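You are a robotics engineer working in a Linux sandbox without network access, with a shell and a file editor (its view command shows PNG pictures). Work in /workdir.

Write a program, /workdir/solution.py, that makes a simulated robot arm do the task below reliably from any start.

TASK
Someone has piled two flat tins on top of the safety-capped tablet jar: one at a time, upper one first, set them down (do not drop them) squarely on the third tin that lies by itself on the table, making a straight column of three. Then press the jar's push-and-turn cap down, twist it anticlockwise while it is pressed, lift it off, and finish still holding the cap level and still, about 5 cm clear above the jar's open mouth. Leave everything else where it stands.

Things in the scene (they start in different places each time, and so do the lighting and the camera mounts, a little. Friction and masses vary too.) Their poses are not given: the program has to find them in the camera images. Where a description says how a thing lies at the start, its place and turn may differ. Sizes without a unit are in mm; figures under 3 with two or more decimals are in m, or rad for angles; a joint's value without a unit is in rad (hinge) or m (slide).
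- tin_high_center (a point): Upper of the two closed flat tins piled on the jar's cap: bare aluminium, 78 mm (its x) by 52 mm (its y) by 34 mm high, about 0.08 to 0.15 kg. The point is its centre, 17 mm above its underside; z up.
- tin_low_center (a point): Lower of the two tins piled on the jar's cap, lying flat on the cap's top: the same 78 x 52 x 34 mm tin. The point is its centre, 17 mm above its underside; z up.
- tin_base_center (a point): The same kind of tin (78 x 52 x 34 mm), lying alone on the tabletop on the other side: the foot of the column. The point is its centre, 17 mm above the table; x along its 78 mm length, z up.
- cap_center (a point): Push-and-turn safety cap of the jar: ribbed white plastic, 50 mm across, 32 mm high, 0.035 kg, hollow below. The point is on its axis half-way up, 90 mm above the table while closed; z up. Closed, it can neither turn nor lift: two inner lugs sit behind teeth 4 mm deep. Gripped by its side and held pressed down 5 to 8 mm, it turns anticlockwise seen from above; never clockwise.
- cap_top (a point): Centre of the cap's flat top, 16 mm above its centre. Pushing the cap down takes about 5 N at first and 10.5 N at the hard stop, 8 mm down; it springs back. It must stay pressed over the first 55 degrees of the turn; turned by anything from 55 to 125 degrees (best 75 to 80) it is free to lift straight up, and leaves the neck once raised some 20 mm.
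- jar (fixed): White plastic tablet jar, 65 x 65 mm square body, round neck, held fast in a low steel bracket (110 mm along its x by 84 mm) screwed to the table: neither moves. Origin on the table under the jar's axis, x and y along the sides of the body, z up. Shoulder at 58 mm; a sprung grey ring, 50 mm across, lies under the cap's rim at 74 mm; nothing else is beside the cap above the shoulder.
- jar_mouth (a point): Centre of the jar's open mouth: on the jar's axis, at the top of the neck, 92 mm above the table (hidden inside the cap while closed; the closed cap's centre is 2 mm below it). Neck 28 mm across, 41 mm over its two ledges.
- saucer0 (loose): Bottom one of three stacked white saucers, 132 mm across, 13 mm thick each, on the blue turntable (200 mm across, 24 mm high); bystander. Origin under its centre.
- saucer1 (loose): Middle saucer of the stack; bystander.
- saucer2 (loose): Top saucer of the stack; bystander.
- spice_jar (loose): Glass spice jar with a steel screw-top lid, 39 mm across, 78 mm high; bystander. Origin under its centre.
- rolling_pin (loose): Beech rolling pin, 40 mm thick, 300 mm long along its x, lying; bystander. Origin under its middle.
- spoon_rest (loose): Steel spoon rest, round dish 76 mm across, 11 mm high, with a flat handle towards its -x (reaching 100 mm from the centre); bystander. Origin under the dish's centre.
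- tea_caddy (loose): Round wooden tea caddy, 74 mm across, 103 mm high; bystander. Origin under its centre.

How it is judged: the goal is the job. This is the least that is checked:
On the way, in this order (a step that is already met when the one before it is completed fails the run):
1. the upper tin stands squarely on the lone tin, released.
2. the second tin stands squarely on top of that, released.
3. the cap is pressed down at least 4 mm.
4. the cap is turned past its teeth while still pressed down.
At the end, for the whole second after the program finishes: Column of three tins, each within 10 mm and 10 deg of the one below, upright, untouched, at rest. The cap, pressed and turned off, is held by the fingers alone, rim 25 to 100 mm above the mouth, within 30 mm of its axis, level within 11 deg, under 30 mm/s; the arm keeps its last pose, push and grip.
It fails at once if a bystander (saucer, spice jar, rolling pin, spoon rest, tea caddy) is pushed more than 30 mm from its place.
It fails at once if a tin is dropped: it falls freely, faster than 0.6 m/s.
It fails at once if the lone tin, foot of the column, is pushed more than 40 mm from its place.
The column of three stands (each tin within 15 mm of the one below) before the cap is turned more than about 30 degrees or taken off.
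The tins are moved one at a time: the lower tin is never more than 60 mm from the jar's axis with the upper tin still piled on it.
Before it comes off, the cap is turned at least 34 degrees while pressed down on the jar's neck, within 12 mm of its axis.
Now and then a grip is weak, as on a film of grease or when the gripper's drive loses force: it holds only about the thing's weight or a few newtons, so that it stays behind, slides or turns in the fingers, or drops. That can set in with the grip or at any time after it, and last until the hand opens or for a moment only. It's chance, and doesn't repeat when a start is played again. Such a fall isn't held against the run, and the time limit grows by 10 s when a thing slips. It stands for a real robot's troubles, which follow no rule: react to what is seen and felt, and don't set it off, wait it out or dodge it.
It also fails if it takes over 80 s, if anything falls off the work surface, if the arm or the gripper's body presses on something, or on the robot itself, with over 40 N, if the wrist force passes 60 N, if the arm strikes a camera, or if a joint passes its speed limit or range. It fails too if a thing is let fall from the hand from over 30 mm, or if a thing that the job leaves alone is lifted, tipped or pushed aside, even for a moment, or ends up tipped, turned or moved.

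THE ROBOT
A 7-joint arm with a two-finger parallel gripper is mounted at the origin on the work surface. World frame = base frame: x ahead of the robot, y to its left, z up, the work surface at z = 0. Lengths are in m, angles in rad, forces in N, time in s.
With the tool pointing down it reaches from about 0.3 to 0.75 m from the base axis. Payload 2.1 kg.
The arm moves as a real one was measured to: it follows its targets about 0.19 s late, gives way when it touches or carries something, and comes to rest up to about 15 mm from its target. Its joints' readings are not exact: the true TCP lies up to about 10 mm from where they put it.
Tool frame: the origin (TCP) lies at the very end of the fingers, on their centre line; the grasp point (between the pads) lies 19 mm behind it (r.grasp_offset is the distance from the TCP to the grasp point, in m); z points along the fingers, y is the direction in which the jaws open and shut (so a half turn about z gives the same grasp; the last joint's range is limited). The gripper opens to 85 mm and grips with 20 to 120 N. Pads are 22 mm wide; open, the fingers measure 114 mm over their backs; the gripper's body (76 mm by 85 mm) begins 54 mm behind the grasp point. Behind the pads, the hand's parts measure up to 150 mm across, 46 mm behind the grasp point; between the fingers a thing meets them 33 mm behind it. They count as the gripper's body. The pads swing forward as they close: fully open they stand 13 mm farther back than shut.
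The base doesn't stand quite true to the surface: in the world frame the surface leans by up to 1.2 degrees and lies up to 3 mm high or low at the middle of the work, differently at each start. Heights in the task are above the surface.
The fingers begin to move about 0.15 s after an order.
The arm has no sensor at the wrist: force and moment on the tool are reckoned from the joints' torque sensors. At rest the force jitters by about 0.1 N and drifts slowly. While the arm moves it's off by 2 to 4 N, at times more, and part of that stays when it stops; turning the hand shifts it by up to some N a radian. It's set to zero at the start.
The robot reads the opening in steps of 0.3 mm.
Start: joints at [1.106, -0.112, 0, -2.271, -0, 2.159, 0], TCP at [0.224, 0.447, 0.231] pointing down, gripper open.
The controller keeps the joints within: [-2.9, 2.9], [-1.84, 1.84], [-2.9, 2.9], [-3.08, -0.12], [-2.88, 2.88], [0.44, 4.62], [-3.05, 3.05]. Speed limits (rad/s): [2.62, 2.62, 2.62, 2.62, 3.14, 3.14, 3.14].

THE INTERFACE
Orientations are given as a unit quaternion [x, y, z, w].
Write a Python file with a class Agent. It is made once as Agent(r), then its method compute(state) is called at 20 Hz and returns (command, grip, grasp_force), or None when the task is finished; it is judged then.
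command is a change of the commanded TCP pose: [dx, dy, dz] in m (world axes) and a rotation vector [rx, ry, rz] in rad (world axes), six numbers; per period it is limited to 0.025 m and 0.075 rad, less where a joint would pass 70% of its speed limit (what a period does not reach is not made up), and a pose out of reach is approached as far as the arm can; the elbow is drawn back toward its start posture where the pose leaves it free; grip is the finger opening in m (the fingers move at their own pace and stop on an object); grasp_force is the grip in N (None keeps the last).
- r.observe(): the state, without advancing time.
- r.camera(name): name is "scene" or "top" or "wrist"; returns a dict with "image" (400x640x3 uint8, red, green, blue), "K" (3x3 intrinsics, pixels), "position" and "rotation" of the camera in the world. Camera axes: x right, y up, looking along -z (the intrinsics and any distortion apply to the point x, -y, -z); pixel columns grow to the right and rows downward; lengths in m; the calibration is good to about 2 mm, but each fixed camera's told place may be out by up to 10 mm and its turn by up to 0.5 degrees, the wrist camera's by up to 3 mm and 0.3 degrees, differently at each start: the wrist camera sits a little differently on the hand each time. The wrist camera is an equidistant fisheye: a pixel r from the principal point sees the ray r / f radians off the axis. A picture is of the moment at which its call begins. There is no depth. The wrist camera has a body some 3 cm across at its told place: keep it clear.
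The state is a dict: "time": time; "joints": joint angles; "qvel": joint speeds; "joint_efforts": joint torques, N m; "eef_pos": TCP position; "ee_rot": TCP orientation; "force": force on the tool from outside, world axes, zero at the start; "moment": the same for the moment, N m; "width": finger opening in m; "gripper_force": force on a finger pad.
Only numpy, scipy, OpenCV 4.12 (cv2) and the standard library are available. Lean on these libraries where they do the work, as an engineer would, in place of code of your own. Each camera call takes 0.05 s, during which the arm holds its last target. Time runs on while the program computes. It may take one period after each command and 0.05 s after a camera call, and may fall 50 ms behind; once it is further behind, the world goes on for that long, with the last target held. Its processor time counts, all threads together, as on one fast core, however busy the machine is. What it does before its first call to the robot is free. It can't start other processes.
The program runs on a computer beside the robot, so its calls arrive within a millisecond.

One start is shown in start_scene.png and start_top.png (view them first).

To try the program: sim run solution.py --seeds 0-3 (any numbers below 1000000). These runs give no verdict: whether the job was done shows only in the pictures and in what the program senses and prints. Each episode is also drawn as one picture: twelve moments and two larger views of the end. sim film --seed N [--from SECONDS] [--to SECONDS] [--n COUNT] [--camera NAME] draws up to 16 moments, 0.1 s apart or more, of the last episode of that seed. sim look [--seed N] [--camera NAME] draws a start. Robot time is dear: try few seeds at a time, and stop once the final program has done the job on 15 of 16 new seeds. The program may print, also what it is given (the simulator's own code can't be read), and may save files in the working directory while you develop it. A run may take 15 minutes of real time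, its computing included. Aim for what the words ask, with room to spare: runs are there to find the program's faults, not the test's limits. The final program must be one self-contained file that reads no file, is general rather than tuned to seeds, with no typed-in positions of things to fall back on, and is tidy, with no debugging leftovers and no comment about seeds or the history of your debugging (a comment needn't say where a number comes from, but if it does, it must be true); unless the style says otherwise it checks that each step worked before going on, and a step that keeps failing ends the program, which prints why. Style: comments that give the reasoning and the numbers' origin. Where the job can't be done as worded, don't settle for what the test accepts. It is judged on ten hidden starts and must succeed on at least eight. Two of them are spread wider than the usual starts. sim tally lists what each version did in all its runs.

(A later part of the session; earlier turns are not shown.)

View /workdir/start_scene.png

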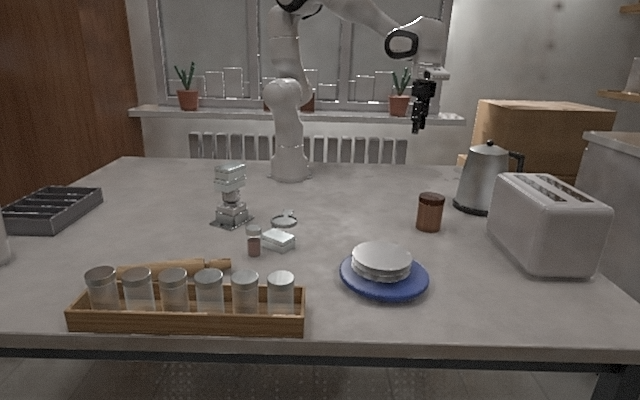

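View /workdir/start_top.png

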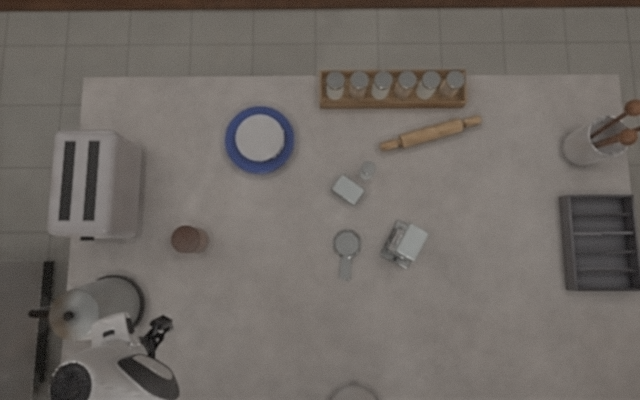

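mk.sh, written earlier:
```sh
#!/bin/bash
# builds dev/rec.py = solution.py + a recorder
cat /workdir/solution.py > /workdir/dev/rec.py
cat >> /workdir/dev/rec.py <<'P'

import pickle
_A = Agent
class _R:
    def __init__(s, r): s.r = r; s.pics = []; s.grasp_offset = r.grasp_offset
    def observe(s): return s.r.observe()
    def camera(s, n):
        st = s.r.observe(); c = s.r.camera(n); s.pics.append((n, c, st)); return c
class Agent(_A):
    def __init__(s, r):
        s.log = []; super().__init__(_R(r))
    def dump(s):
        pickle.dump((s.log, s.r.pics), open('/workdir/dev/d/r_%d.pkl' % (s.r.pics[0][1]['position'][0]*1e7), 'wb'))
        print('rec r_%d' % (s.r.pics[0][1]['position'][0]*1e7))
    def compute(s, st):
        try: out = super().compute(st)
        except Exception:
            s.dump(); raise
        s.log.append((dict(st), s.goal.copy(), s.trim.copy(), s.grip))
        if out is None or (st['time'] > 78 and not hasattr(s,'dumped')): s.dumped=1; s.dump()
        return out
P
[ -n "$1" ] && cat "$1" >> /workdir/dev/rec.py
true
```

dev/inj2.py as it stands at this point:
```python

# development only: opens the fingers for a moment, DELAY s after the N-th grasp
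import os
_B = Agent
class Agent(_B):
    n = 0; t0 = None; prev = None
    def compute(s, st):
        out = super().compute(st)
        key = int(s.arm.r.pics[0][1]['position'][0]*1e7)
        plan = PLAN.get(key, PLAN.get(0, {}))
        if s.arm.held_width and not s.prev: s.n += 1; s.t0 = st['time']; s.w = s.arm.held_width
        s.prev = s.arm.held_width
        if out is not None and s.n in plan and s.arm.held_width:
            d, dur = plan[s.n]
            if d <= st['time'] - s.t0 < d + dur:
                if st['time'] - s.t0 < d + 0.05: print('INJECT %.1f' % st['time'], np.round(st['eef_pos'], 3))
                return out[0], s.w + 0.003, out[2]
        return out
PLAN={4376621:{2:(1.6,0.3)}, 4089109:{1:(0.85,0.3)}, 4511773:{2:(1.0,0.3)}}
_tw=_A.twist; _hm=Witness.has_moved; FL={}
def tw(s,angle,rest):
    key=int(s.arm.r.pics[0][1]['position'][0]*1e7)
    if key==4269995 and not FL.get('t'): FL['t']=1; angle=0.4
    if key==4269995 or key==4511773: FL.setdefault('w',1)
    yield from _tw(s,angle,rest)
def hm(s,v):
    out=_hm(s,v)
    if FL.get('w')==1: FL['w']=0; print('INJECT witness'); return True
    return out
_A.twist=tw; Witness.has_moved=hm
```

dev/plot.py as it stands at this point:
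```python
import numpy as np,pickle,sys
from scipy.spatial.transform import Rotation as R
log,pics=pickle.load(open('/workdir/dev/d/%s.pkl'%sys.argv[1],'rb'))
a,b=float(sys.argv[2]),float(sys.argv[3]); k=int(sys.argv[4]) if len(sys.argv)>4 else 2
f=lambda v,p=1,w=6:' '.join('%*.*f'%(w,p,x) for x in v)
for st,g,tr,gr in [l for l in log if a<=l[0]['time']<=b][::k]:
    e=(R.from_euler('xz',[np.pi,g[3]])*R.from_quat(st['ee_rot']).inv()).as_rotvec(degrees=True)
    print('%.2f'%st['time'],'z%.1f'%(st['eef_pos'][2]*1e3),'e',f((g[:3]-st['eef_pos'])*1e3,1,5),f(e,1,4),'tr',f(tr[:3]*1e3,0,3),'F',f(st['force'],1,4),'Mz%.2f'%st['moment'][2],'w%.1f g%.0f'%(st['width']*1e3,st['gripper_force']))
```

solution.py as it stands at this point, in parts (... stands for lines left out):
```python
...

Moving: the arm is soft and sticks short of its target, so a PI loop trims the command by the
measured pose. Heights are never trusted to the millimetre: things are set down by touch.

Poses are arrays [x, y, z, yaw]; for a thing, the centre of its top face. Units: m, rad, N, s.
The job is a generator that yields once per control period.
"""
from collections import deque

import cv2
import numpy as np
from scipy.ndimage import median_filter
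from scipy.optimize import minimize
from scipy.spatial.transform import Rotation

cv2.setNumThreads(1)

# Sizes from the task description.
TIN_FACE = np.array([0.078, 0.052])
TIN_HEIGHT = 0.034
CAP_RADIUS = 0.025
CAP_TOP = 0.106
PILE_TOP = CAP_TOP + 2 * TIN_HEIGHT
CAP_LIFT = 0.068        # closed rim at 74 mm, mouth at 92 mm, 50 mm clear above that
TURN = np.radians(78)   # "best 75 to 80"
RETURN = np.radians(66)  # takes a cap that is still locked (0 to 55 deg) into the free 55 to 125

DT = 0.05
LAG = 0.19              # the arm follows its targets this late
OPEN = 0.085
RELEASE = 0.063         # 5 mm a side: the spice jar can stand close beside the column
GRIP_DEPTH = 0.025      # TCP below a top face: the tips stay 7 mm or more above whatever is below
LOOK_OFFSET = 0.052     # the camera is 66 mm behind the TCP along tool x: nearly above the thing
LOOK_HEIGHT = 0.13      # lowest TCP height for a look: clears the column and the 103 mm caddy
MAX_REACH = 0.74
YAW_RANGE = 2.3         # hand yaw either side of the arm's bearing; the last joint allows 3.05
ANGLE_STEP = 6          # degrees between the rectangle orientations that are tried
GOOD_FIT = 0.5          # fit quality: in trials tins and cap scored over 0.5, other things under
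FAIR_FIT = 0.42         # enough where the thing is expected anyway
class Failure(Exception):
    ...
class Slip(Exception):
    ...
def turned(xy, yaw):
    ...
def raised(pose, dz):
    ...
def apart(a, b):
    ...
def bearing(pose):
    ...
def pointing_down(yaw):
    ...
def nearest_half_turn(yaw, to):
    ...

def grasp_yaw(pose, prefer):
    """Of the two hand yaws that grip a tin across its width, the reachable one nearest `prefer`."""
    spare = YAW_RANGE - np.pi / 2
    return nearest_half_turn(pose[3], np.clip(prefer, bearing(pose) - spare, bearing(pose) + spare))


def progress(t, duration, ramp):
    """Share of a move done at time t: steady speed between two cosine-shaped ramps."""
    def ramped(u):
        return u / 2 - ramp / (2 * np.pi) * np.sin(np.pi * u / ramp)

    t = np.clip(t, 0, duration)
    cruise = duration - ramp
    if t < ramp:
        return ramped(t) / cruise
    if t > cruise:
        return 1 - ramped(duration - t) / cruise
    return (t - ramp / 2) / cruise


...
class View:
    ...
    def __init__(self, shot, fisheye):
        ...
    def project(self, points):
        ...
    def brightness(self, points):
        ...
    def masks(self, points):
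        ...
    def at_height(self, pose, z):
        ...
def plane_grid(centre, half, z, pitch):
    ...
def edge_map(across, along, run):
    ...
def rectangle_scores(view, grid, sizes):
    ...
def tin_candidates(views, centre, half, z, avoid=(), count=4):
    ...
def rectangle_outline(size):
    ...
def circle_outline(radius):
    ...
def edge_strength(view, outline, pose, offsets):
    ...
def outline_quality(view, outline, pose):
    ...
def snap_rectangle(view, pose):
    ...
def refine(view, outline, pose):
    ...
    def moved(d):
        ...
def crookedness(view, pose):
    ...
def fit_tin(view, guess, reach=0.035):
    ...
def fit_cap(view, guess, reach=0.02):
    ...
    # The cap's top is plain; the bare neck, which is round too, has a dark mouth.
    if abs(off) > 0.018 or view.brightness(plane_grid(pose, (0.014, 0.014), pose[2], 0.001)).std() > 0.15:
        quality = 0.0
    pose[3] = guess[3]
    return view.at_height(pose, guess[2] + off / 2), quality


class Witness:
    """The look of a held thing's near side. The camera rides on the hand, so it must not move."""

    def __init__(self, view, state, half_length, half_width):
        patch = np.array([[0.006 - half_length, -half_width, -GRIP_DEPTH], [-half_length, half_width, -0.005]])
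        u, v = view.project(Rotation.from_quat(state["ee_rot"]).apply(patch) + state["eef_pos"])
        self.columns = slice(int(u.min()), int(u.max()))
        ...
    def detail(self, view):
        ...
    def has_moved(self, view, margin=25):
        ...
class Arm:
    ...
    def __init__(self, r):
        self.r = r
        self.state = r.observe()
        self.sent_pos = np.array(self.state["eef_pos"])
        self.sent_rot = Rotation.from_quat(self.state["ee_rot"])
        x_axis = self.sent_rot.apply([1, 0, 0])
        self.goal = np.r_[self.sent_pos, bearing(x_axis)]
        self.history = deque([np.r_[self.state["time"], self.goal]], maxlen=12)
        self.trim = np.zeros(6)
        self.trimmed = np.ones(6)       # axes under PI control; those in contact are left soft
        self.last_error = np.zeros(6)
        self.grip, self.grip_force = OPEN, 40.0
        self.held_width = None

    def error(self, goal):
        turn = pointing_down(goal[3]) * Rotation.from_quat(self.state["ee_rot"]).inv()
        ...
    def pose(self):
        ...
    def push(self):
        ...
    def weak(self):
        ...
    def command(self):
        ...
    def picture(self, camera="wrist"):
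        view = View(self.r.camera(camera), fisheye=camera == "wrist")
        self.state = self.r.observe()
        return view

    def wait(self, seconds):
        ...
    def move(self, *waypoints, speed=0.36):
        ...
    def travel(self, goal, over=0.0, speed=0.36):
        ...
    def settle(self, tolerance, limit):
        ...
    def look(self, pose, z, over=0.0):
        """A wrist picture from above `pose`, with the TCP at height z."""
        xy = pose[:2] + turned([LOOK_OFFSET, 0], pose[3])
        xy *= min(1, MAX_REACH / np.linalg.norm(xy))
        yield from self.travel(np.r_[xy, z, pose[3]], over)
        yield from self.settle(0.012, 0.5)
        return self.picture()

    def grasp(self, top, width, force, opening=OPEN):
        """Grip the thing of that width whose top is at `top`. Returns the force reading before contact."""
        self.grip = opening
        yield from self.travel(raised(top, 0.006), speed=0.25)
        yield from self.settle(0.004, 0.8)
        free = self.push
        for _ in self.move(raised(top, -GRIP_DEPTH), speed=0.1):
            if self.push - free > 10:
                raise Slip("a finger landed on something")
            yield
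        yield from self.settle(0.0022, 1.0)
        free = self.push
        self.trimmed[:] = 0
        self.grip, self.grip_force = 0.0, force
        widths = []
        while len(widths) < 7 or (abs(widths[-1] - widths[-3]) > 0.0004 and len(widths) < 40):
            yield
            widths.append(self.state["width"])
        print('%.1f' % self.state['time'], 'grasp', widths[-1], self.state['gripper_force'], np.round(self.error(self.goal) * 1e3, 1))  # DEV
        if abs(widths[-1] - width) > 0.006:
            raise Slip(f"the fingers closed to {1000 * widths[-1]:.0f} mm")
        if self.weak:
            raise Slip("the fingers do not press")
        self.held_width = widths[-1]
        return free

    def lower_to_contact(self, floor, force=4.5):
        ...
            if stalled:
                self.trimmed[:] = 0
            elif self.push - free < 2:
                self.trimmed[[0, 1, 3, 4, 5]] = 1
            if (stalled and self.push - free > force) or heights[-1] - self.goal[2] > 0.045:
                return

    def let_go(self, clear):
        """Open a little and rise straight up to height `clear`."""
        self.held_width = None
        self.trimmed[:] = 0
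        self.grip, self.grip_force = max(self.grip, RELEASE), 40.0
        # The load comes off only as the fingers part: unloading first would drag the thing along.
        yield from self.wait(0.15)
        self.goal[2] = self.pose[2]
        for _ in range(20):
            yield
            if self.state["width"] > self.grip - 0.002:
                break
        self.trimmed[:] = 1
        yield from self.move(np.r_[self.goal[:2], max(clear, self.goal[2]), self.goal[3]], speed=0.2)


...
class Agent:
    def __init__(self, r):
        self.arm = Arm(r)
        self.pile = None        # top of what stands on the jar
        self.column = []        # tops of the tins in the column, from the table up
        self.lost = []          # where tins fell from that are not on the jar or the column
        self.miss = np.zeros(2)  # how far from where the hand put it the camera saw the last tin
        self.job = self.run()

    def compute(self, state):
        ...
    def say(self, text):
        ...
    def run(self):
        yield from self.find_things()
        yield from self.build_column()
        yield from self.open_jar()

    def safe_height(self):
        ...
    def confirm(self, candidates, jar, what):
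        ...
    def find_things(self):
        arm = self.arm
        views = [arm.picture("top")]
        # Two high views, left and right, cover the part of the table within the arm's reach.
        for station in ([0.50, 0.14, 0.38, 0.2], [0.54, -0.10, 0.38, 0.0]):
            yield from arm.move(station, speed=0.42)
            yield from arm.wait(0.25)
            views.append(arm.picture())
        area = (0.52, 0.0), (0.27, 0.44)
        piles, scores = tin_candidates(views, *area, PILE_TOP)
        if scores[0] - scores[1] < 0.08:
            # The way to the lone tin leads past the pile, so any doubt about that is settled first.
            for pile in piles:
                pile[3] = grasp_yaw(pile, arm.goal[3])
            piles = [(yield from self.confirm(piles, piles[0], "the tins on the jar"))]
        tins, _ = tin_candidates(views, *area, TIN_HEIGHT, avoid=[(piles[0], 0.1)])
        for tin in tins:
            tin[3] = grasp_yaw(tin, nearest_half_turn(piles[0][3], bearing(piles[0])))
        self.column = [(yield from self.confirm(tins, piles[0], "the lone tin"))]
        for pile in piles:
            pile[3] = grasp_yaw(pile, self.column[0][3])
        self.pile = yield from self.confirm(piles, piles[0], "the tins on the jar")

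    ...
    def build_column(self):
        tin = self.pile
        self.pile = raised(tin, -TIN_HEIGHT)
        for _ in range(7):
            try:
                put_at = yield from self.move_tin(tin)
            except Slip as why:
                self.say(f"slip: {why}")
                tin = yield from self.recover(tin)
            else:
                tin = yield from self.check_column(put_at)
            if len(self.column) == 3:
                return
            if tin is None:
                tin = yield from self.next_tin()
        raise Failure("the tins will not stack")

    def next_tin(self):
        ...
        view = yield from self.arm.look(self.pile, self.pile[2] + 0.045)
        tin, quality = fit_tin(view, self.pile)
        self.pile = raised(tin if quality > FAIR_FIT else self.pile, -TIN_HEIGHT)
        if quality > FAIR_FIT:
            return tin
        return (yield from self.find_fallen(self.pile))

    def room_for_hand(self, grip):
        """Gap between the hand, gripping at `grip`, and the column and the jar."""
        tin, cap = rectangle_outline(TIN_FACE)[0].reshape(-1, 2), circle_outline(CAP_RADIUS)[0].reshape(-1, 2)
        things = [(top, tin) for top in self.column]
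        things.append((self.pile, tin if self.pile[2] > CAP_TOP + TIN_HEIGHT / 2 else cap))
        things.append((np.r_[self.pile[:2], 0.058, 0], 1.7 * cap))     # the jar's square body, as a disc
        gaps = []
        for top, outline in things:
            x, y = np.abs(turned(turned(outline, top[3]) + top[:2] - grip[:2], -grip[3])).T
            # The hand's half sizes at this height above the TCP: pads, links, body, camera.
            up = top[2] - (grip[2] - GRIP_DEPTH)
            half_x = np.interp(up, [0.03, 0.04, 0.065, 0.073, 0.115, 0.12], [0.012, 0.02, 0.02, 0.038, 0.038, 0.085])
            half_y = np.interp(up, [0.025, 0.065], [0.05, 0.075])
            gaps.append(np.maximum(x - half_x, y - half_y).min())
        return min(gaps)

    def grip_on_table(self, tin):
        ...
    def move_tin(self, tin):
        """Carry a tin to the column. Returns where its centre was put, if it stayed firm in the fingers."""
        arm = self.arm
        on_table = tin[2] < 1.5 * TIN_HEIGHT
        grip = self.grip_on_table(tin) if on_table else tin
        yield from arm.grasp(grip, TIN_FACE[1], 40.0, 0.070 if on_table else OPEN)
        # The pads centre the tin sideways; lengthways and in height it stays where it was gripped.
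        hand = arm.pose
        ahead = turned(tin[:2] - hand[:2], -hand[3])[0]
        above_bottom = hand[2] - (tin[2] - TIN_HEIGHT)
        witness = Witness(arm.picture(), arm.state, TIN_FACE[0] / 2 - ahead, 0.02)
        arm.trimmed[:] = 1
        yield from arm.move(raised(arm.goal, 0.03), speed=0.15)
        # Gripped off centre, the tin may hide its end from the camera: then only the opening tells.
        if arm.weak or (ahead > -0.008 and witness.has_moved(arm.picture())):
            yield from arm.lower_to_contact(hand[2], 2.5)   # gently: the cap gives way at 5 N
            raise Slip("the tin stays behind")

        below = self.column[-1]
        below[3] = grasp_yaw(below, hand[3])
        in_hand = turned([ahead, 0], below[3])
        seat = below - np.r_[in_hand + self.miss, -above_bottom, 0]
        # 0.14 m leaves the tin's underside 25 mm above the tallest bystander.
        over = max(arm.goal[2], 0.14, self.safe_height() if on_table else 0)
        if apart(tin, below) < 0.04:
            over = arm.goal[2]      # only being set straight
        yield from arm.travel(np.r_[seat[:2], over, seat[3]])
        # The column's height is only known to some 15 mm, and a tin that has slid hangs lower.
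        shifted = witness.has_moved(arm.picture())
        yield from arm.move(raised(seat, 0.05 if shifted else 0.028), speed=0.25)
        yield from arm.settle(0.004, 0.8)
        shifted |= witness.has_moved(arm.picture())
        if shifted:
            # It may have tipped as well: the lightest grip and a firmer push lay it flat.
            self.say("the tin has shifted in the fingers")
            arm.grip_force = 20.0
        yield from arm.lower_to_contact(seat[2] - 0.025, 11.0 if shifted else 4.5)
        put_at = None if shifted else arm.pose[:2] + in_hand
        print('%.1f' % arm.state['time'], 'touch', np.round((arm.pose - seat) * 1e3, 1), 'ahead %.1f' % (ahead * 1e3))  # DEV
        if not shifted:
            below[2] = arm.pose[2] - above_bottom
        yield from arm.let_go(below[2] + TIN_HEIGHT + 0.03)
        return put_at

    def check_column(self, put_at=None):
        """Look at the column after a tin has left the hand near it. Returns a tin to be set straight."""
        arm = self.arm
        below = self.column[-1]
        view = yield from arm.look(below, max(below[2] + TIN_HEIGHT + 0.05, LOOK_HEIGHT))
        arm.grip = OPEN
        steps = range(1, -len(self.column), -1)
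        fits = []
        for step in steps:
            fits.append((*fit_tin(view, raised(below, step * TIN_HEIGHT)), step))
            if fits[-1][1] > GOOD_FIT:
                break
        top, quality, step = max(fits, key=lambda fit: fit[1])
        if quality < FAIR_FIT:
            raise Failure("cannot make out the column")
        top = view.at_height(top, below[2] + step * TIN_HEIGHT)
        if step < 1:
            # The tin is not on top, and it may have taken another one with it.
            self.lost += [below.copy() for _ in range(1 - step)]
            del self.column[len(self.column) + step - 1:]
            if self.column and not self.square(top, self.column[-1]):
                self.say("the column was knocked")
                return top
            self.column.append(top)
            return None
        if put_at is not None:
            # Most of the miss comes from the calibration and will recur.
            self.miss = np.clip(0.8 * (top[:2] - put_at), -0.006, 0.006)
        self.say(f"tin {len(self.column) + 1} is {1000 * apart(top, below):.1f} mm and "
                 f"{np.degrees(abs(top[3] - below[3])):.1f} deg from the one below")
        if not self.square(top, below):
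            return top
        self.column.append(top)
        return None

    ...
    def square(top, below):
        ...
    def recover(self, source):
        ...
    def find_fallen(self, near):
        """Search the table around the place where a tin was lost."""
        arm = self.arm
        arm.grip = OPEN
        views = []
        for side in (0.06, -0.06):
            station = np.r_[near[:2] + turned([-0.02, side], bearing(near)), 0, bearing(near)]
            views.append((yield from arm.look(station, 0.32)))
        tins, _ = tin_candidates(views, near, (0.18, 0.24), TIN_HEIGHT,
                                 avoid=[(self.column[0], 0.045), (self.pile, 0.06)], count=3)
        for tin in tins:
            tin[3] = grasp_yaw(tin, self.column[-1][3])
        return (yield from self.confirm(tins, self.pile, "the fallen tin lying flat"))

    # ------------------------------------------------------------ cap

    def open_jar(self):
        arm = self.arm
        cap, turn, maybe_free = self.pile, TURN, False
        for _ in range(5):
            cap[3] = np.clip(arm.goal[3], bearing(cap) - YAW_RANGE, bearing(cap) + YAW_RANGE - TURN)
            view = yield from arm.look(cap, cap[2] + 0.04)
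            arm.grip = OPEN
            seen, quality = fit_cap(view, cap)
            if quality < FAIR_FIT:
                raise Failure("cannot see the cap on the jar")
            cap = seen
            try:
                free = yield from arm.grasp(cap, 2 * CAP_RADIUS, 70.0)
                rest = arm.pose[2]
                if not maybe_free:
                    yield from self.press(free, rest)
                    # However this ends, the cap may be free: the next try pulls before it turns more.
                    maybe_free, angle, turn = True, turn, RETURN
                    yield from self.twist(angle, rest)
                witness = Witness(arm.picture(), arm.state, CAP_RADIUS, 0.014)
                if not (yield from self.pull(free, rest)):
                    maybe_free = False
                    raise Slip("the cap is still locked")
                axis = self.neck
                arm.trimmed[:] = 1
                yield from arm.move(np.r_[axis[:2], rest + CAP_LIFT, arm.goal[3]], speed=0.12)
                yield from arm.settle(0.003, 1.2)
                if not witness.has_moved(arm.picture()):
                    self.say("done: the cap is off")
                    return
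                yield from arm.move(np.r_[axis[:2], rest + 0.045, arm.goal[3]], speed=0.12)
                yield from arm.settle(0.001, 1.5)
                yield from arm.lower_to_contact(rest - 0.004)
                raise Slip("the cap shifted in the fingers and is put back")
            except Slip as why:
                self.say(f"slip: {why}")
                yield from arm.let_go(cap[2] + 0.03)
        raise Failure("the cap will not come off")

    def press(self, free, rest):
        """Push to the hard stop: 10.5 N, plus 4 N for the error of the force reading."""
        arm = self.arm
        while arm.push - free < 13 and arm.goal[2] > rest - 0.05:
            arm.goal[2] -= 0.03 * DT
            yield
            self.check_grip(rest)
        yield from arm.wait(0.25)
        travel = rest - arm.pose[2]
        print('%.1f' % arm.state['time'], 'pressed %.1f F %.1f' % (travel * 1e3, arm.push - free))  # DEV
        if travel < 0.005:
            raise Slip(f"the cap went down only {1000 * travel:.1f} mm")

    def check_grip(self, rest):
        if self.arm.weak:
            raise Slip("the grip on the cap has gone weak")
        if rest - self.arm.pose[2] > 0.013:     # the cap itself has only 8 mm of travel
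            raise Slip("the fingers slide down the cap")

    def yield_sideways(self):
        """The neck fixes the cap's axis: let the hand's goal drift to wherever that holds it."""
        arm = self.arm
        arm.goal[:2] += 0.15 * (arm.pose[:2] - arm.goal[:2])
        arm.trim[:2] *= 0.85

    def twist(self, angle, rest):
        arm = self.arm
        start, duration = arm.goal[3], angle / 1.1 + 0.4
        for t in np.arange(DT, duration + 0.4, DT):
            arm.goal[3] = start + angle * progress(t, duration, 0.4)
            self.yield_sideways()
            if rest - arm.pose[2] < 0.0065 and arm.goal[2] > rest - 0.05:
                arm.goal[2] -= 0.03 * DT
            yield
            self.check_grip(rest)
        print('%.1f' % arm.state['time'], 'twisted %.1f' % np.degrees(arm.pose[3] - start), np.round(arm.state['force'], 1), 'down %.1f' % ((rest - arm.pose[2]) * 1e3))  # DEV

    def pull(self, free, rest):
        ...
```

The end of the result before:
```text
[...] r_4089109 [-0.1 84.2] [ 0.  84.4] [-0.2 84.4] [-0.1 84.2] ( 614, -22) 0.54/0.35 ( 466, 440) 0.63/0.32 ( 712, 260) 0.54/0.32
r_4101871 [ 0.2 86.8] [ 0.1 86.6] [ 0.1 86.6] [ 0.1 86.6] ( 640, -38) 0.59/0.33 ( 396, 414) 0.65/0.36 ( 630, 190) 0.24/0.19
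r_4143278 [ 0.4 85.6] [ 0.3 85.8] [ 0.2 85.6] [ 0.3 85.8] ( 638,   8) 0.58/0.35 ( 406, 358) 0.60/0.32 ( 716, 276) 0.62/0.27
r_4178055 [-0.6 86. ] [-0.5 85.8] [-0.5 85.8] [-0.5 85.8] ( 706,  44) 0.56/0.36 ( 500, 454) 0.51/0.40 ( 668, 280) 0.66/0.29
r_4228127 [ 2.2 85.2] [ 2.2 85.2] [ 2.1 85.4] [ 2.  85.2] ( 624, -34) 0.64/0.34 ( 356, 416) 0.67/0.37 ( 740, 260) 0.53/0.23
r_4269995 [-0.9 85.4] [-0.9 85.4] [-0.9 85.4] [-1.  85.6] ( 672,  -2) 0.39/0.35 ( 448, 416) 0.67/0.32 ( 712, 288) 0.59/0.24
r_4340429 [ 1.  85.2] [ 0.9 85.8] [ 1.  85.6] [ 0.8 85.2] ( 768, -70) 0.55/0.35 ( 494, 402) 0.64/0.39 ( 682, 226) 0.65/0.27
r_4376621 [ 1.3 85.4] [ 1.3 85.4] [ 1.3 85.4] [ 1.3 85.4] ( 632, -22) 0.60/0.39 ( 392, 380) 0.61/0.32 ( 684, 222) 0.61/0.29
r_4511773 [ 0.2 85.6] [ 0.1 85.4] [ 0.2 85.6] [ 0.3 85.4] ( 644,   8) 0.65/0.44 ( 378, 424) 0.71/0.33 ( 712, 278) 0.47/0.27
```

```bash
cd /workdir; python3 - <<'E'
s=open('solution.py').read()
def rep(a,b,n=1):
    global s
    assert s.count(a)>=1,a
    s=s.replace(a,b)
def between(a,b,new):
    global s
    i=s.index(a); j=s.index(b,i); s=s[:i]+new+s[j:]
rep("CAP_LIFT =","ROUND_BYSTANDERS = ((0.0195, 0.078), (0.037, 0.103), (0.066, 0.063))    # radius, top: spice jar, caddy, saucers\nCAP_LIFT =")
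rep("RELEASE = 0.063         # 5 mm a side: the spice jar can stand close beside the column\n","RELEASE_GAP = 0.012     # open by only 6 mm a side: the spice jar can stand close beside the column\n")
rep('''class Witness:''','''def find_disc(views, centre, radius, z):
    """Pose of a round top of that radius and height within 0.2 m of `centre`, or None."""
    pitch = 0.002
    grid = plane_grid(centre, (0.2, 0.2), z, pitch)
    n = round(radius / pitch) + 2
    y, x = np.mgrid[-n:n + 1, -n:n + 1]
    r2 = x * x + y * y + 1e-9
    ring = np.clip(1.5 - np.abs(np.sqrt(r2) - radius / pitch), 0, 1)
    ring /= ring.sum()
    total, weight = 0.0, 0.3
    for view in views:
        # Gradients must point along the radius, in or out: so compare doubled angles.
        gy, gx = np.gradient(cv2.GaussianBlur(view.brightness(grid), (0, 0), 0.7))
        power = gx * gx + gy * gy + 0.015 ** 2
        score = (cv2.filter2D((gx * gx - gy * gy) / power, -1, ring * (x * x - y * y) / r2)
                 + cv2.filter2D(2 * gx * gy / power, -1, ring * 2 * x * y / r2))
        seen = cv2.blur(view.masks(grid)[0], ring.shape) > 0.7
        total, weight = total + cv2.dilate(score, np.ones((3, 3))) * seen, weight + seen
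    score = total / weight
    # In trials the real things mostly scored 0.5 to 0.7, and clutter under 0.45.
    return np.r_[grid[np.unravel_index(score.argmax(), score.shape)], 0] if score.max() > 0.45 else None


def camera_side_error(view, state):
    """How far along tool y the wrist camera misplaces the open fingertips, which are symmetric."""
    x, y = np.meshgrid(np.linspace(-0.006, 0.006, 7), np.arange(0.034, 0.052, 0.0002))
    hand = Rotation.from_quat(state["ee_rot"]).as_matrix()
    edges = []
    for side in (1, -1):
        tip = np.dstack([x, side * y, np.full_like(x, -0.013)])     # open tips stand 13 mm back
        darkening = np.diff(view.brightness(tip @ hand.T + state["eef_pos"]), axis=0)
        edges.append(np.median(y[darkening.argmin(0), 0]))
    return (edges[0] - edges[1]) / 2 if abs(sum(edges) - OPEN) < 0.0025 else 0.0


class Witness:''')
rep('''        self.held_width = None

    def error''','''        self.held_width = None
        self.side_error = 0.0

    def error''')
rep('''        view = View(self.r.camera(camera), fisheye=camera == "wrist")
        self.state = self.r.observe()
''','''        view = View(self.r.camera(camera), fisheye=camera == "wrist")
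        self.state = self.r.observe()
        if view.fisheye:
            view.pos = view.pos - Rotation.from_quat(self.state["ee_rot"]).apply([0, self.side_error, 0])
''')
between('    def grasp(self','        free = self.push\n        self.trimmed[:] = 0','''    def grasp(self, top, width, force, opening=OPEN):
        """Grip the thing of that width whose top is at `top`. Returns the force reading before contact."""
        self.grip = opening
        tolerance = min(0.0022, (opening - width) / 5)
        hover = raised(top, 0.006)
        yield from self.travel(np.r_[top[:2], max(hover[2], 0.11), top[3]], speed=0.25)
        # Below the height of the things that stand about, the hand goes slowly and feels its way.
        if hover[2] < 0.1:
            yield from self.settle(0.004, 0.5)
            yield from self.descend(hover)
        yield from self.settle(2 * tolerance, 1.2)
        yield from self.descend(raised(top, -GRIP_DEPTH))
        yield from self.settle(tolerance, 1.0)
''')
rep('''    def grasp(self''','''    def descend(self, goal):
        free = self.push
        for _ in chain(self.move(goal, speed=0.09), self.wait(LAG)):
            yield
            if self.push - free > 8:
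                self.goal[2] = self.pose[2]
                raise Slip("a finger landed on something")

    def grasp(self''')
rep("from collections import deque\n","from collections import deque\nfrom itertools import chain\n")
rep('''        self.held_width = None
        self.trimmed[:] = 0
        self.grip, self.grip_force = max(self.grip, RELEASE), 40.0
''','''        self.grip = min(OPEN, max(self.grip, (self.held_width or TIN_FACE[1]) + RELEASE_GAP))
        self.grip_force, self.held_width = 40.0, None
        self.trimmed[:] = 0
''')
rep('''        self.job = self.run()''','''        self.survey = []        # wrist views from high up
        self.job = self.run()''')
between('        views = [arm.picture("top")]','        area =','''        overhead = arm.picture("top")
        # Two high views, left and right, cover the part of the table within the arm's reach.
        for station in ([0.50, 0.14, 0.38, 0.2], [0.54, -0.10, 0.38, 0.0]):
            yield from arm.move(station, speed=0.42)
            yield from arm.wait(0.25)
            self.survey.append(arm.picture())
        arm.side_error = camera_side_error(self.survey[-1], arm.state)
        views = [overhead] + self.survey
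''')
between('    def room_for_hand','        below = self.column[-1]\n        below[3]','''    def obstacles(self, near):
        """(top, outline) of the things that stand up from the table around `near`."""
        tin, disc = rectangle_outline(TIN_FACE)[0].reshape(-1, 2), circle_outline(1.0)[0].reshape(-1, 2)
        things = [(top, tin) for top in self.column]
        things.append((self.pile, tin if self.pile[2] > CAP_TOP + TIN_HEIGHT / 2 else CAP_RADIUS * disc))
        things.append((np.r_[self.pile[:2], 0.058, 0], 0.042 * disc))   # the jar's square body, roughly
        for radius, z in ROUND_BYSTANDERS:
            top = find_disc(self.survey, near, radius, z)
            if top is not None:
                things.append((top, radius * disc))
        return things

    def grip_on_table(self, tin):
        """Pose, width and opening of a grip on a fallen tin that leaves the hand room.

        Across its width and near its middle is best; end to end leaves only 3.5 mm at each pad.
        """
        things = self.obstacles(tin)
        options = [(tin + np.r_[turned([d, 0], tin[3]), 0, 0], TIN_FACE[1], 0.070)
                   for d in (0, 0.012, -0.012, 0.024, -0.024)]
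        yaw = grasp_yaw(tin + [0, 0, 0, np.pi / 2], tin[3])
        options += [(np.r_[tin[:2] + turned([d, 0], yaw), tin[2], yaw], TIN_FACE[0], OPEN) for d in (0, 0.012, -0.012)]
        gaps = [min(room_for_hand(grip, opening, *thing) for thing in things) for grip, _, opening in options]
        best = np.argmax(np.minimum(gaps, 0.008))
        print('   gaps', np.round(np.array(gaps) * 1e3), best, [np.round(t[0] * 1e3) for t in things])  # DEV
        if gaps[best] < 0:
            raise Failure("there is no room for the hand beside the fallen tin")
        return options[best]

    def move_tin(self, tin):
        """Carry a tin to the column. Returns where its centre was put, if it stayed firm in the fingers."""
        arm = self.arm
        on_table = tin[2] < 1.5 * TIN_HEIGHT
        grip, width, opening = self.grip_on_table(tin) if on_table else (tin, TIN_FACE[1], OPEN)
        yield from arm.grasp(grip, width, 40.0, opening)
        # The pads centre the tin between them; along them and in height it stays where it was gripped.
        hand = arm.pose
        ahead = turned(tin[:2] - hand[:2], -hand[3])[0]
        above_bottom = hand[2] - (tin[2] - TIN_HEIGHT)
        witness = Witness(arm.picture(), arm.state, (TIN_FACE.sum() - width) / 2 - ahead, 0.02)
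        # A trial lift, less than the pads overlap the tin: fingers that slid off its top edge
        # would snap shut and flick it away. Gripped off centre, the tin hides its end from view.
        arm.trimmed[:] = 1
        yield from arm.move(raised(arm.goal, 0.012))
        for _ in range(12):
            if arm.pose[2] > hand[2] + 0.008:
                break
            yield
        if arm.weak or (ahead > -0.008 and witness.has_moved(arm.picture())):
            yield from arm.put_back(hand[2])
            raise Slip("the tin stays behind")
        yield from arm.move(raised(hand, 0.03))

''')
rep('''        in_hand = turned([ahead, 0], below[3])
        seat = below - np.r_[in_hand + self.miss, -above_bottom, 0]
''','''        yaw = grasp_yaw(below + [0, 0, 0, grip[3] - tin[3]], hand[3])
        in_hand = turned([ahead, 0], yaw)
        seat = np.r_[below[:2] - in_hand - self.miss, below[2] + above_bottom, yaw]
''')
rep('''def progress(''','''def room_for_hand(grip, opening, top, outline):
    """Gap between the hand, gripping at `grip`, and an upright thing with that top and outline."""
    x, y = np.abs(turned(turned(outline, top[3]) + top[:2] - grip[:2], -grip[3])).T
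    # The hand's half sizes at the height of the thing's top: pads, links, body, camera.
    up = top[2] - (grip[2] - GRIP_DEPTH)
    half_x = np.interp(up, [0.03, 0.04, 0.065, 0.073, 0.115, 0.12], [0.012, 0.02, 0.02, 0.038, 0.038, 0.085])
    half_y = np.interp(up, [0.025, 0.065], [opening / 2 + 0.015, 0.075])
    return np.maximum(x - half_x, y - half_y).min()


def progress(''')
rep('''    def let_go(''','''    def put_back(self, z):
        """Return the held thing to where it was gripped at height z; gently, as the cap yields at 5 N."""
        self.goal[2] = self.pose[2]
        yield from self.lower_to_contact(z + 0.002, 2.5)

    def let_go(''')
rep('''        tins, _ = tin_candidates(views, near,''','''        self.survey += views
        tins, _ = tin_candidates(views, near,''')
between('    def open_jar','zzzz' if 0 else '    def yield_sideways','''    def open_jar(self):
        arm = self.arm
        cap, angle, maybe_free = self.pile, TURN, False
        for attempt in range(6):
            cap[3] = np.clip(arm.goal[3], bearing(cap) - YAW_RANGE, bearing(cap) + YAW_RANGE - TURN)
            view = yield from arm.look(cap, cap[2] + 0.04)
            seen, quality = fit_cap(view, cap)
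            if quality < FAIR_FIT:
                raise Failure("the cap is not on the jar")
            # A part-turned cap rides 4 mm lower; the grip keeps its height, clear of the grey ring.
            cap = view.at_height(seen, cap[2]) if attempt else seen
            try:
                free = yield from arm.grasp(cap, 2 * CAP_RADIUS, 70.0)
                rest = arm.pose[2]
                if not maybe_free:
                    yield from self.press(free, rest)
                    # However the twist ends, the cap may be free: a next try pulls before it turns more.
                    maybe_free = True
                    twist, angle = self.twist(angle, rest), FURTHER_TURN
                    yield from twist
                witness = Witness(arm.picture(), arm.state, CAP_RADIUS, 0.014)
                if not (yield from self.pull(free, rest, witness)):
                    maybe_free = False
                    raise Slip("the cap is still locked")
                yield from self.hold_up(rest, witness)
                return
            except Slip as why:
                self.say(f"trying again: {why}")
                yield from arm.let_go(cap[2] + 0.03)
        raise Failure("the cap will not come off")

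    def press(self, free, rest):
        """Push to the hard stop: 10.5 N, and some more for the error of the force reading."""
        arm = self.arm
        while arm.push - free < 13 and arm.goal[2] > rest - 0.05:
            arm.goal[2] -= 0.03 * DT
            yield
            self.check_grip(rest)
        yield from arm.wait(0.25)
        travel = rest - arm.pose[2]
        print('%.1f' % arm.state['time'], 'pressed %.1f F %.1f' % (travel * 1e3, arm.push - free))  # DEV
        if travel < 0.003:      # 8 mm for a closed cap, 4 mm for a part-turned one
            raise Slip(f"the cap went down only {1000 * travel:.1f} mm")

    def check_grip(self, rest):
        if self.arm.weak:
            raise Slip("the grip on the cap has gone weak")
        if rest - self.arm.pose[2] > 0.013:     # the cap itself has only 8 mm of travel
            raise Slip("the fingers slide down the cap")

''')
rep("RETURN = np.radians(66)  # takes a cap that is still locked (0 to 55 deg) into the free 55 to 125","FURTHER_TURN = np.radians(66)   # takes a cap that is still locked (0 to 55 deg) into the free 55 to 125")
rep("        start, duration = arm.goal[3], angle / 1.1 + 0.4\n","        start, bottom, duration = arm.goal[3], arm.pose[2], angle / 1.1 + 0.4\n")
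rep("if rest - arm.pose[2] < 0.0065 and arm.goal[2]","if arm.pose[2] > bottom + 0.0015 and arm.goal[2]")
s=s[:s.index('    def pull(')]+'''    def pull(self, free, rest, witness):
        """Lift until the cap is about to leave the neck (at 20 mm). False if the lugs hold it back."""
        arm = self.arm
        checks = [rest + 0.008, rest + 0.016]
        while checks:
            arm.goal[2] += 0.05 * DT
            if arm.pose[2] < rest + 0.004:
                self.yield_sideways()
            yield
            # Moving freely at this speed the arm lags by under 20 mm.
            if arm.goal[2] - arm.pose[2] > 0.036 or arm.push - free < -16:
                return False
            slipping = arm.weak
            if arm.pose[2] > checks[0]:
                del checks[0]
                slipping |= witness.has_moved(arm.picture())
            if slipping:
                yield from arm.put_back(rest)
                raise Slip("the cap stays behind")
        return True

    def hold_up(self, rest, witness):
        """Raise the cap to its last place, and see that it still sits in the fingers as it did."""
        arm = self.arm
        on_neck = np.r_[arm.goal[:2], rest, arm.goal[3]]
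        arm.trimmed[:] = 1
        yield from arm.move(raised(on_neck, CAP_LIFT), speed=0.12)
        yield from arm.settle(0.003, 1.2)
        if witness.has_moved(arm.picture()):
            yield from arm.move(raised(on_neck, 0.045), speed=0.12)
            yield from arm.settle(0.001, 1.5)
            yield from arm.put_back(rest)
            raise Slip("the cap shifted in the fingers and has been put back")
'''
rep("        yield from self.open_jar()\n","        yield from self.open_jar()\n        self.say(\"done: three tins stacked, the cap held above the jar\")\n")
rep('self.say(f"slip: {why}")','self.say(f"trying again: {why}")')
open('solution.py','w').write(s)
E
python3 -m pyflakes solution.py 2>/dev/null; (cat dev/inject.py; cat <<'E'
PLAN={4376621:{1:(0.0,0.9)}, 4511773:{2:(1.4,0.3)}}
_tw=_A.twist; _hu=_A.hold_up; FL={}
def tw(s,angle,rest):
    key=int(s.arm.r.pics[0][1]['position'][0]*1e7)
    if key==4269995 and not FL.get('t'): FL['t']=1; angle=0.4
    yield from _tw(s,angle,rest)
def hu(s,rest,w):
    key=int(s.arm.r.pics[0][1]['position'][0]*1e7)
    if key!=4511773 and not FL.get('w'): FL['w']=1; w.has_moved=lambda v:True; print('INJECT witness')
    yield from _hu(s,rest,w)
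_A.twist=tw; _A.hold_up=hu
E
) > dev/inj2.py; dev/mk.sh dev/inj2.py; sim run dev/rec.py --seeds 8,9,21 | grep -v 'witness 0 0.[789]'
```

```text
seed 8: ran (64.65 s, 1.1 s of it while the program computed)
  peaks (forces smoothed over 0.04 s; joint_speed as a share of its limit): {'wrist_N': 25.51, 'joint_speed': 0.53}
  printed:
       tin [ 546.7 -286.5   30.8] yaw 59.8 q 0.64 off 1.6
       tin [396.5 193.5 169. ] yaw 19.0 q 0.66 off -1.2
    12.1 grasp 0.051376 49.939804673194885 [-0.1  0.3 -0.6  0.4  0.1 -0.9]
    INJECT 12.1 [0.396 0.193 0.149]
     13.6 s  trying again: the tin stays behind
       tin [398.3 195.7 169.3] yaw 18.3 q 0.66 off -0.4
    19.2 grasp 0.051376 50.510271191596985 [-0.3 -0.1 -0.1 -0.6  1.4  0.1]
    24.9 touch [-0.3  0.4  0.7  3.3] ahead -0.3
       tin [ 545.4 -287.5   65.2] yaw 60.2 q 0.64 off -0.2
     26.6 s  tin 2 is 1.6 mm and 0.4 deg from the one below
       tin [396.8 193.8 134.5] yaw 4.8 q 0.56 off -1.1
    32.7 grasp 0.051376 49.49971675872803 [-0.2  0.1 -0.5 -0.   1.4  0.1]
    38.2 touch [-0.5  0.1 -0.4  2.5] ahead -0.1
       tin [ 546.2 -287.9   99.6] yaw 59.8 q 0.60 off 0.3
     40.0 s  tin 3 is 0.9 mm and 0.4 deg from the one below
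       cap [393.7 191.  106.5] q 0.78 off 1.7
    46.2 grasp 0.04867199999999999 74.1441598534584 [-2.1 -1.  -0.3 -1.5  3.8 -0.2]
    47.5 pressed 8.3 F 18.0
    49.5 twisted 76.0 [-3.2 -1.9 21. ] down 8.3
    INJECT witness
     55.6 s  trying again: the cap shifted in the fingers and has been put back
       cap [392.4 191.5 107.2] q 0.73 off 1.5
    61.5 grasp 0.047658 71.93593468051404 [-1.7 -0.4 -0.8 -4.3  7.   0.9]
     63.3 s  done: three tins stacked, the cap held above the jar
    rec r_4376621
seed 9: ran (59.75 s, 0.85 s of it while the program computed)
  peaks (forces smoothed over 0.04 s; joint_speed as a share of its limit): {'wrist_N': 22.37, 'joint_speed': 0.51}
  printed:
       tin [579.6 178.7  25.6] yaw 147.3 q 0.73 off -3.6
       tin [ 609.8 -118.3  169.6] yaw 6.2 q 0.72 off -0.6
    11.1 grasp 0.051376 50.018375515937805 [-0.4  0.3  1.1  0.8  1.3 -0.6]
       witness 0 0.47 0.47
       witness 0 0.63 0.63
    16.3 touch [ 0.2  0.  -0.4  2.7] ahead -0.4
       tin [584.5 178.6  61.2] yaw 147.4 q 0.79 off -0.4
     18.3 s  tin 2 is 4.7 mm and 0.1 deg from the one below
       tin [ 607.3 -117.5  142.1] yaw 11.4 q 0.68 off 6.2
    23.2 grasp 0.051376 49.03663873672485 [-0.6  0.1  0.4  0.6  2.  -2.1]
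    27.9 touch [0.7 0.4 3.1 1.4] ahead -0.6
       tin [585.  180.  100.1] yaw 147.7 q 0.77 off 1.1
     29.9 s  tin 3 is 1.4 mm and 0.3 deg from the one below
       cap [ 607.7 -122.7  106.5] q 0.63 off -2.3
    34.9 grasp 0.047658 72.18636335957854 [-0.9  2.1 -1.5  3.7  5.4 -1. ]
    36.2 pressed 8.4 F 16.0
    37.4 twisted 21.2 [-7.3 -0.1 17.2] down 8.6
     38.9 s  trying again: the cap is still locked
       cap [ 606.8 -121.5  103.7] q 0.71 off -3.9
    43.6 grasp 0.047658 74.75496685132384 [-2.2  1.5  0.3 -0.2  3.4  1.1]
    45.0 pressed 4.6 F 14.1
    46.9 twisted 65.1 [-6.3  0.2 16.8] down 4.6
    INJECT witness
     51.8 s  trying again: the cap shifted in the fingers and has been put back
       cap [ 604.5 -120.5  109.5] q 0.76 off 1.9
    56.6 grasp 0.048333999999999995 71.92190285772085 [-1.4  1.4 -2.9  2.5  8.5  1.3]
       witness 0 0.58 0.58
       witness 0 0.56 0.56
       witness 0 0.62 0.62
     58.5 s  done: three tins stacked, the cap held above the jar
    rec r_4269995
seed 21: ran (58.69 s, 1.74 s of it while the program computed)
  peaks (forces smoothed over 0.04 s; joint_speed as a share of its limit): {'wrist_N': 21.72, 'joint_speed': 0.53}
  printed:
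       tin [545.3 -86.8  29.2] yaw 173.3 q 0.80 off 0.0
       tin [452.5 149.6 176.9] yaw 139.0 q 0.85 off 6.7
    10.8 grasp 0.051376 50.14317333698273 [-0.9 -0.3 -0.8 -0.7  1.  -0.8]
       witness 0 1.00 1.00
    15.7 touch [-0.2  0.6  4.8  1. ] ahead -0.5
       tin [544.9 -85.6  65.1] yaw 172.7 q 0.81 off -3.7
     17.6 s  tin 2 is 1.6 mm and 0.7 deg from the one below
       tin [451.7 145.1 143.1] yaw 140.2 q 0.83 off 3.6
    22.9 grasp 0.051376 49.233620166778564 [-0.1 -0.1 -0.4 -0.5  1.6 -0.6]
       witness 0 1.00 1.00
    INJECT 24.3 [0.455 0.138 0.153]
     24.9 s  trying again: it left the fingers
       tin [546.9 -86.   64.9] yaw 174.4 q 0.82 off -38.1
       tin [545.4 -85.9  64.1] yaw 174.5 q 0.82 off -4.2
       tin [523.1 -22.2  24.4] yaw 87.4 q 0.76 off -4.6
       gaps [ 12.   0.  24. -12.  24. -22. -22. -21.] 0 [array([ 545.,  -87.,   39., -116.]), array([545., -85.,  73., -96.]), array([ 452.,  145.,  111., -695.]), array([452., 145.,  58.,   0.]), array([643.,  10.,  78.,   0.])]
    37.4 grasp 0.051376 43.79203677177429 [-2.6  0.2 -1.6  1.1  6.2 -0.7]
       witness -17 0.63 0.70
       witness -1 0.62 0.62
     41.4 s  the tin has shifted in the fingers
    43.8 touch [ 1.3  0.1 -6.5 -3.6] ahead -0.1
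       tin [546.3 -84.4 103.8] yaw 175.1 q 0.82 off 0.8
     45.8 s  tin 3 is 1.6 mm and 0.6 deg from the one below
       cap [450.3 143.1 109.1] q 0.74 off -2.0
    51.5 grasp 0.047996 74.62559228762984 [ 0.4  0.8 -0.8 -1.3  0.3  2.6]
    52.9 pressed 8.2 F 17.6
    54.9 twisted 76.2 [-4.8 -1.5 20.8] down 8.1
       witness 0 0.41 0.41
     57.3 s  done: three tins stacked, the cap held above the jar
    rec r_4511773
seed 8 drawn, picture: /workdir/pics/film_36_8.png
seed 9 drawn, picture: /workdir/pics/film_36_9.png
seed 21 drawn, picture: /workdir/pics/film_36_21.png
3 run
```

```bash
cd /workdir; python3 - <<'E'
import cv2,numpy as np,pickle
I=[]
for f,ts in (('r_4511773',(37.4,38.3,40.3,41.4,54.9,55.9,56.1,57.3)),('r_4269995',(11.1,11.9,14,14.9,56.6,57.2,57.4,58.5))):
    log,pics=pickle.load(open('dev/d/%s.pkl'%f,'rb'))
    for t in ts:
        i=np.argmin([abs(p[2]['time']-t) for p in pics])
        n,c,st=pics[i]; im=cv2.resize(c['image'][130:290,210:402,::-1],(480,400),interpolation=cv2.INTER_CUBIC)
        cv2.putText(im,'%s %d t=%.1f'%(f,i,st['time']),(5,18),0,.6,(0,255,255),1); I.append(im)
cv2.imwrite('m1.png',np.vstack([np.hstack(I[i:i+4]) for i in range(0,16,4)]))
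E
```

View /workdir/m1.png

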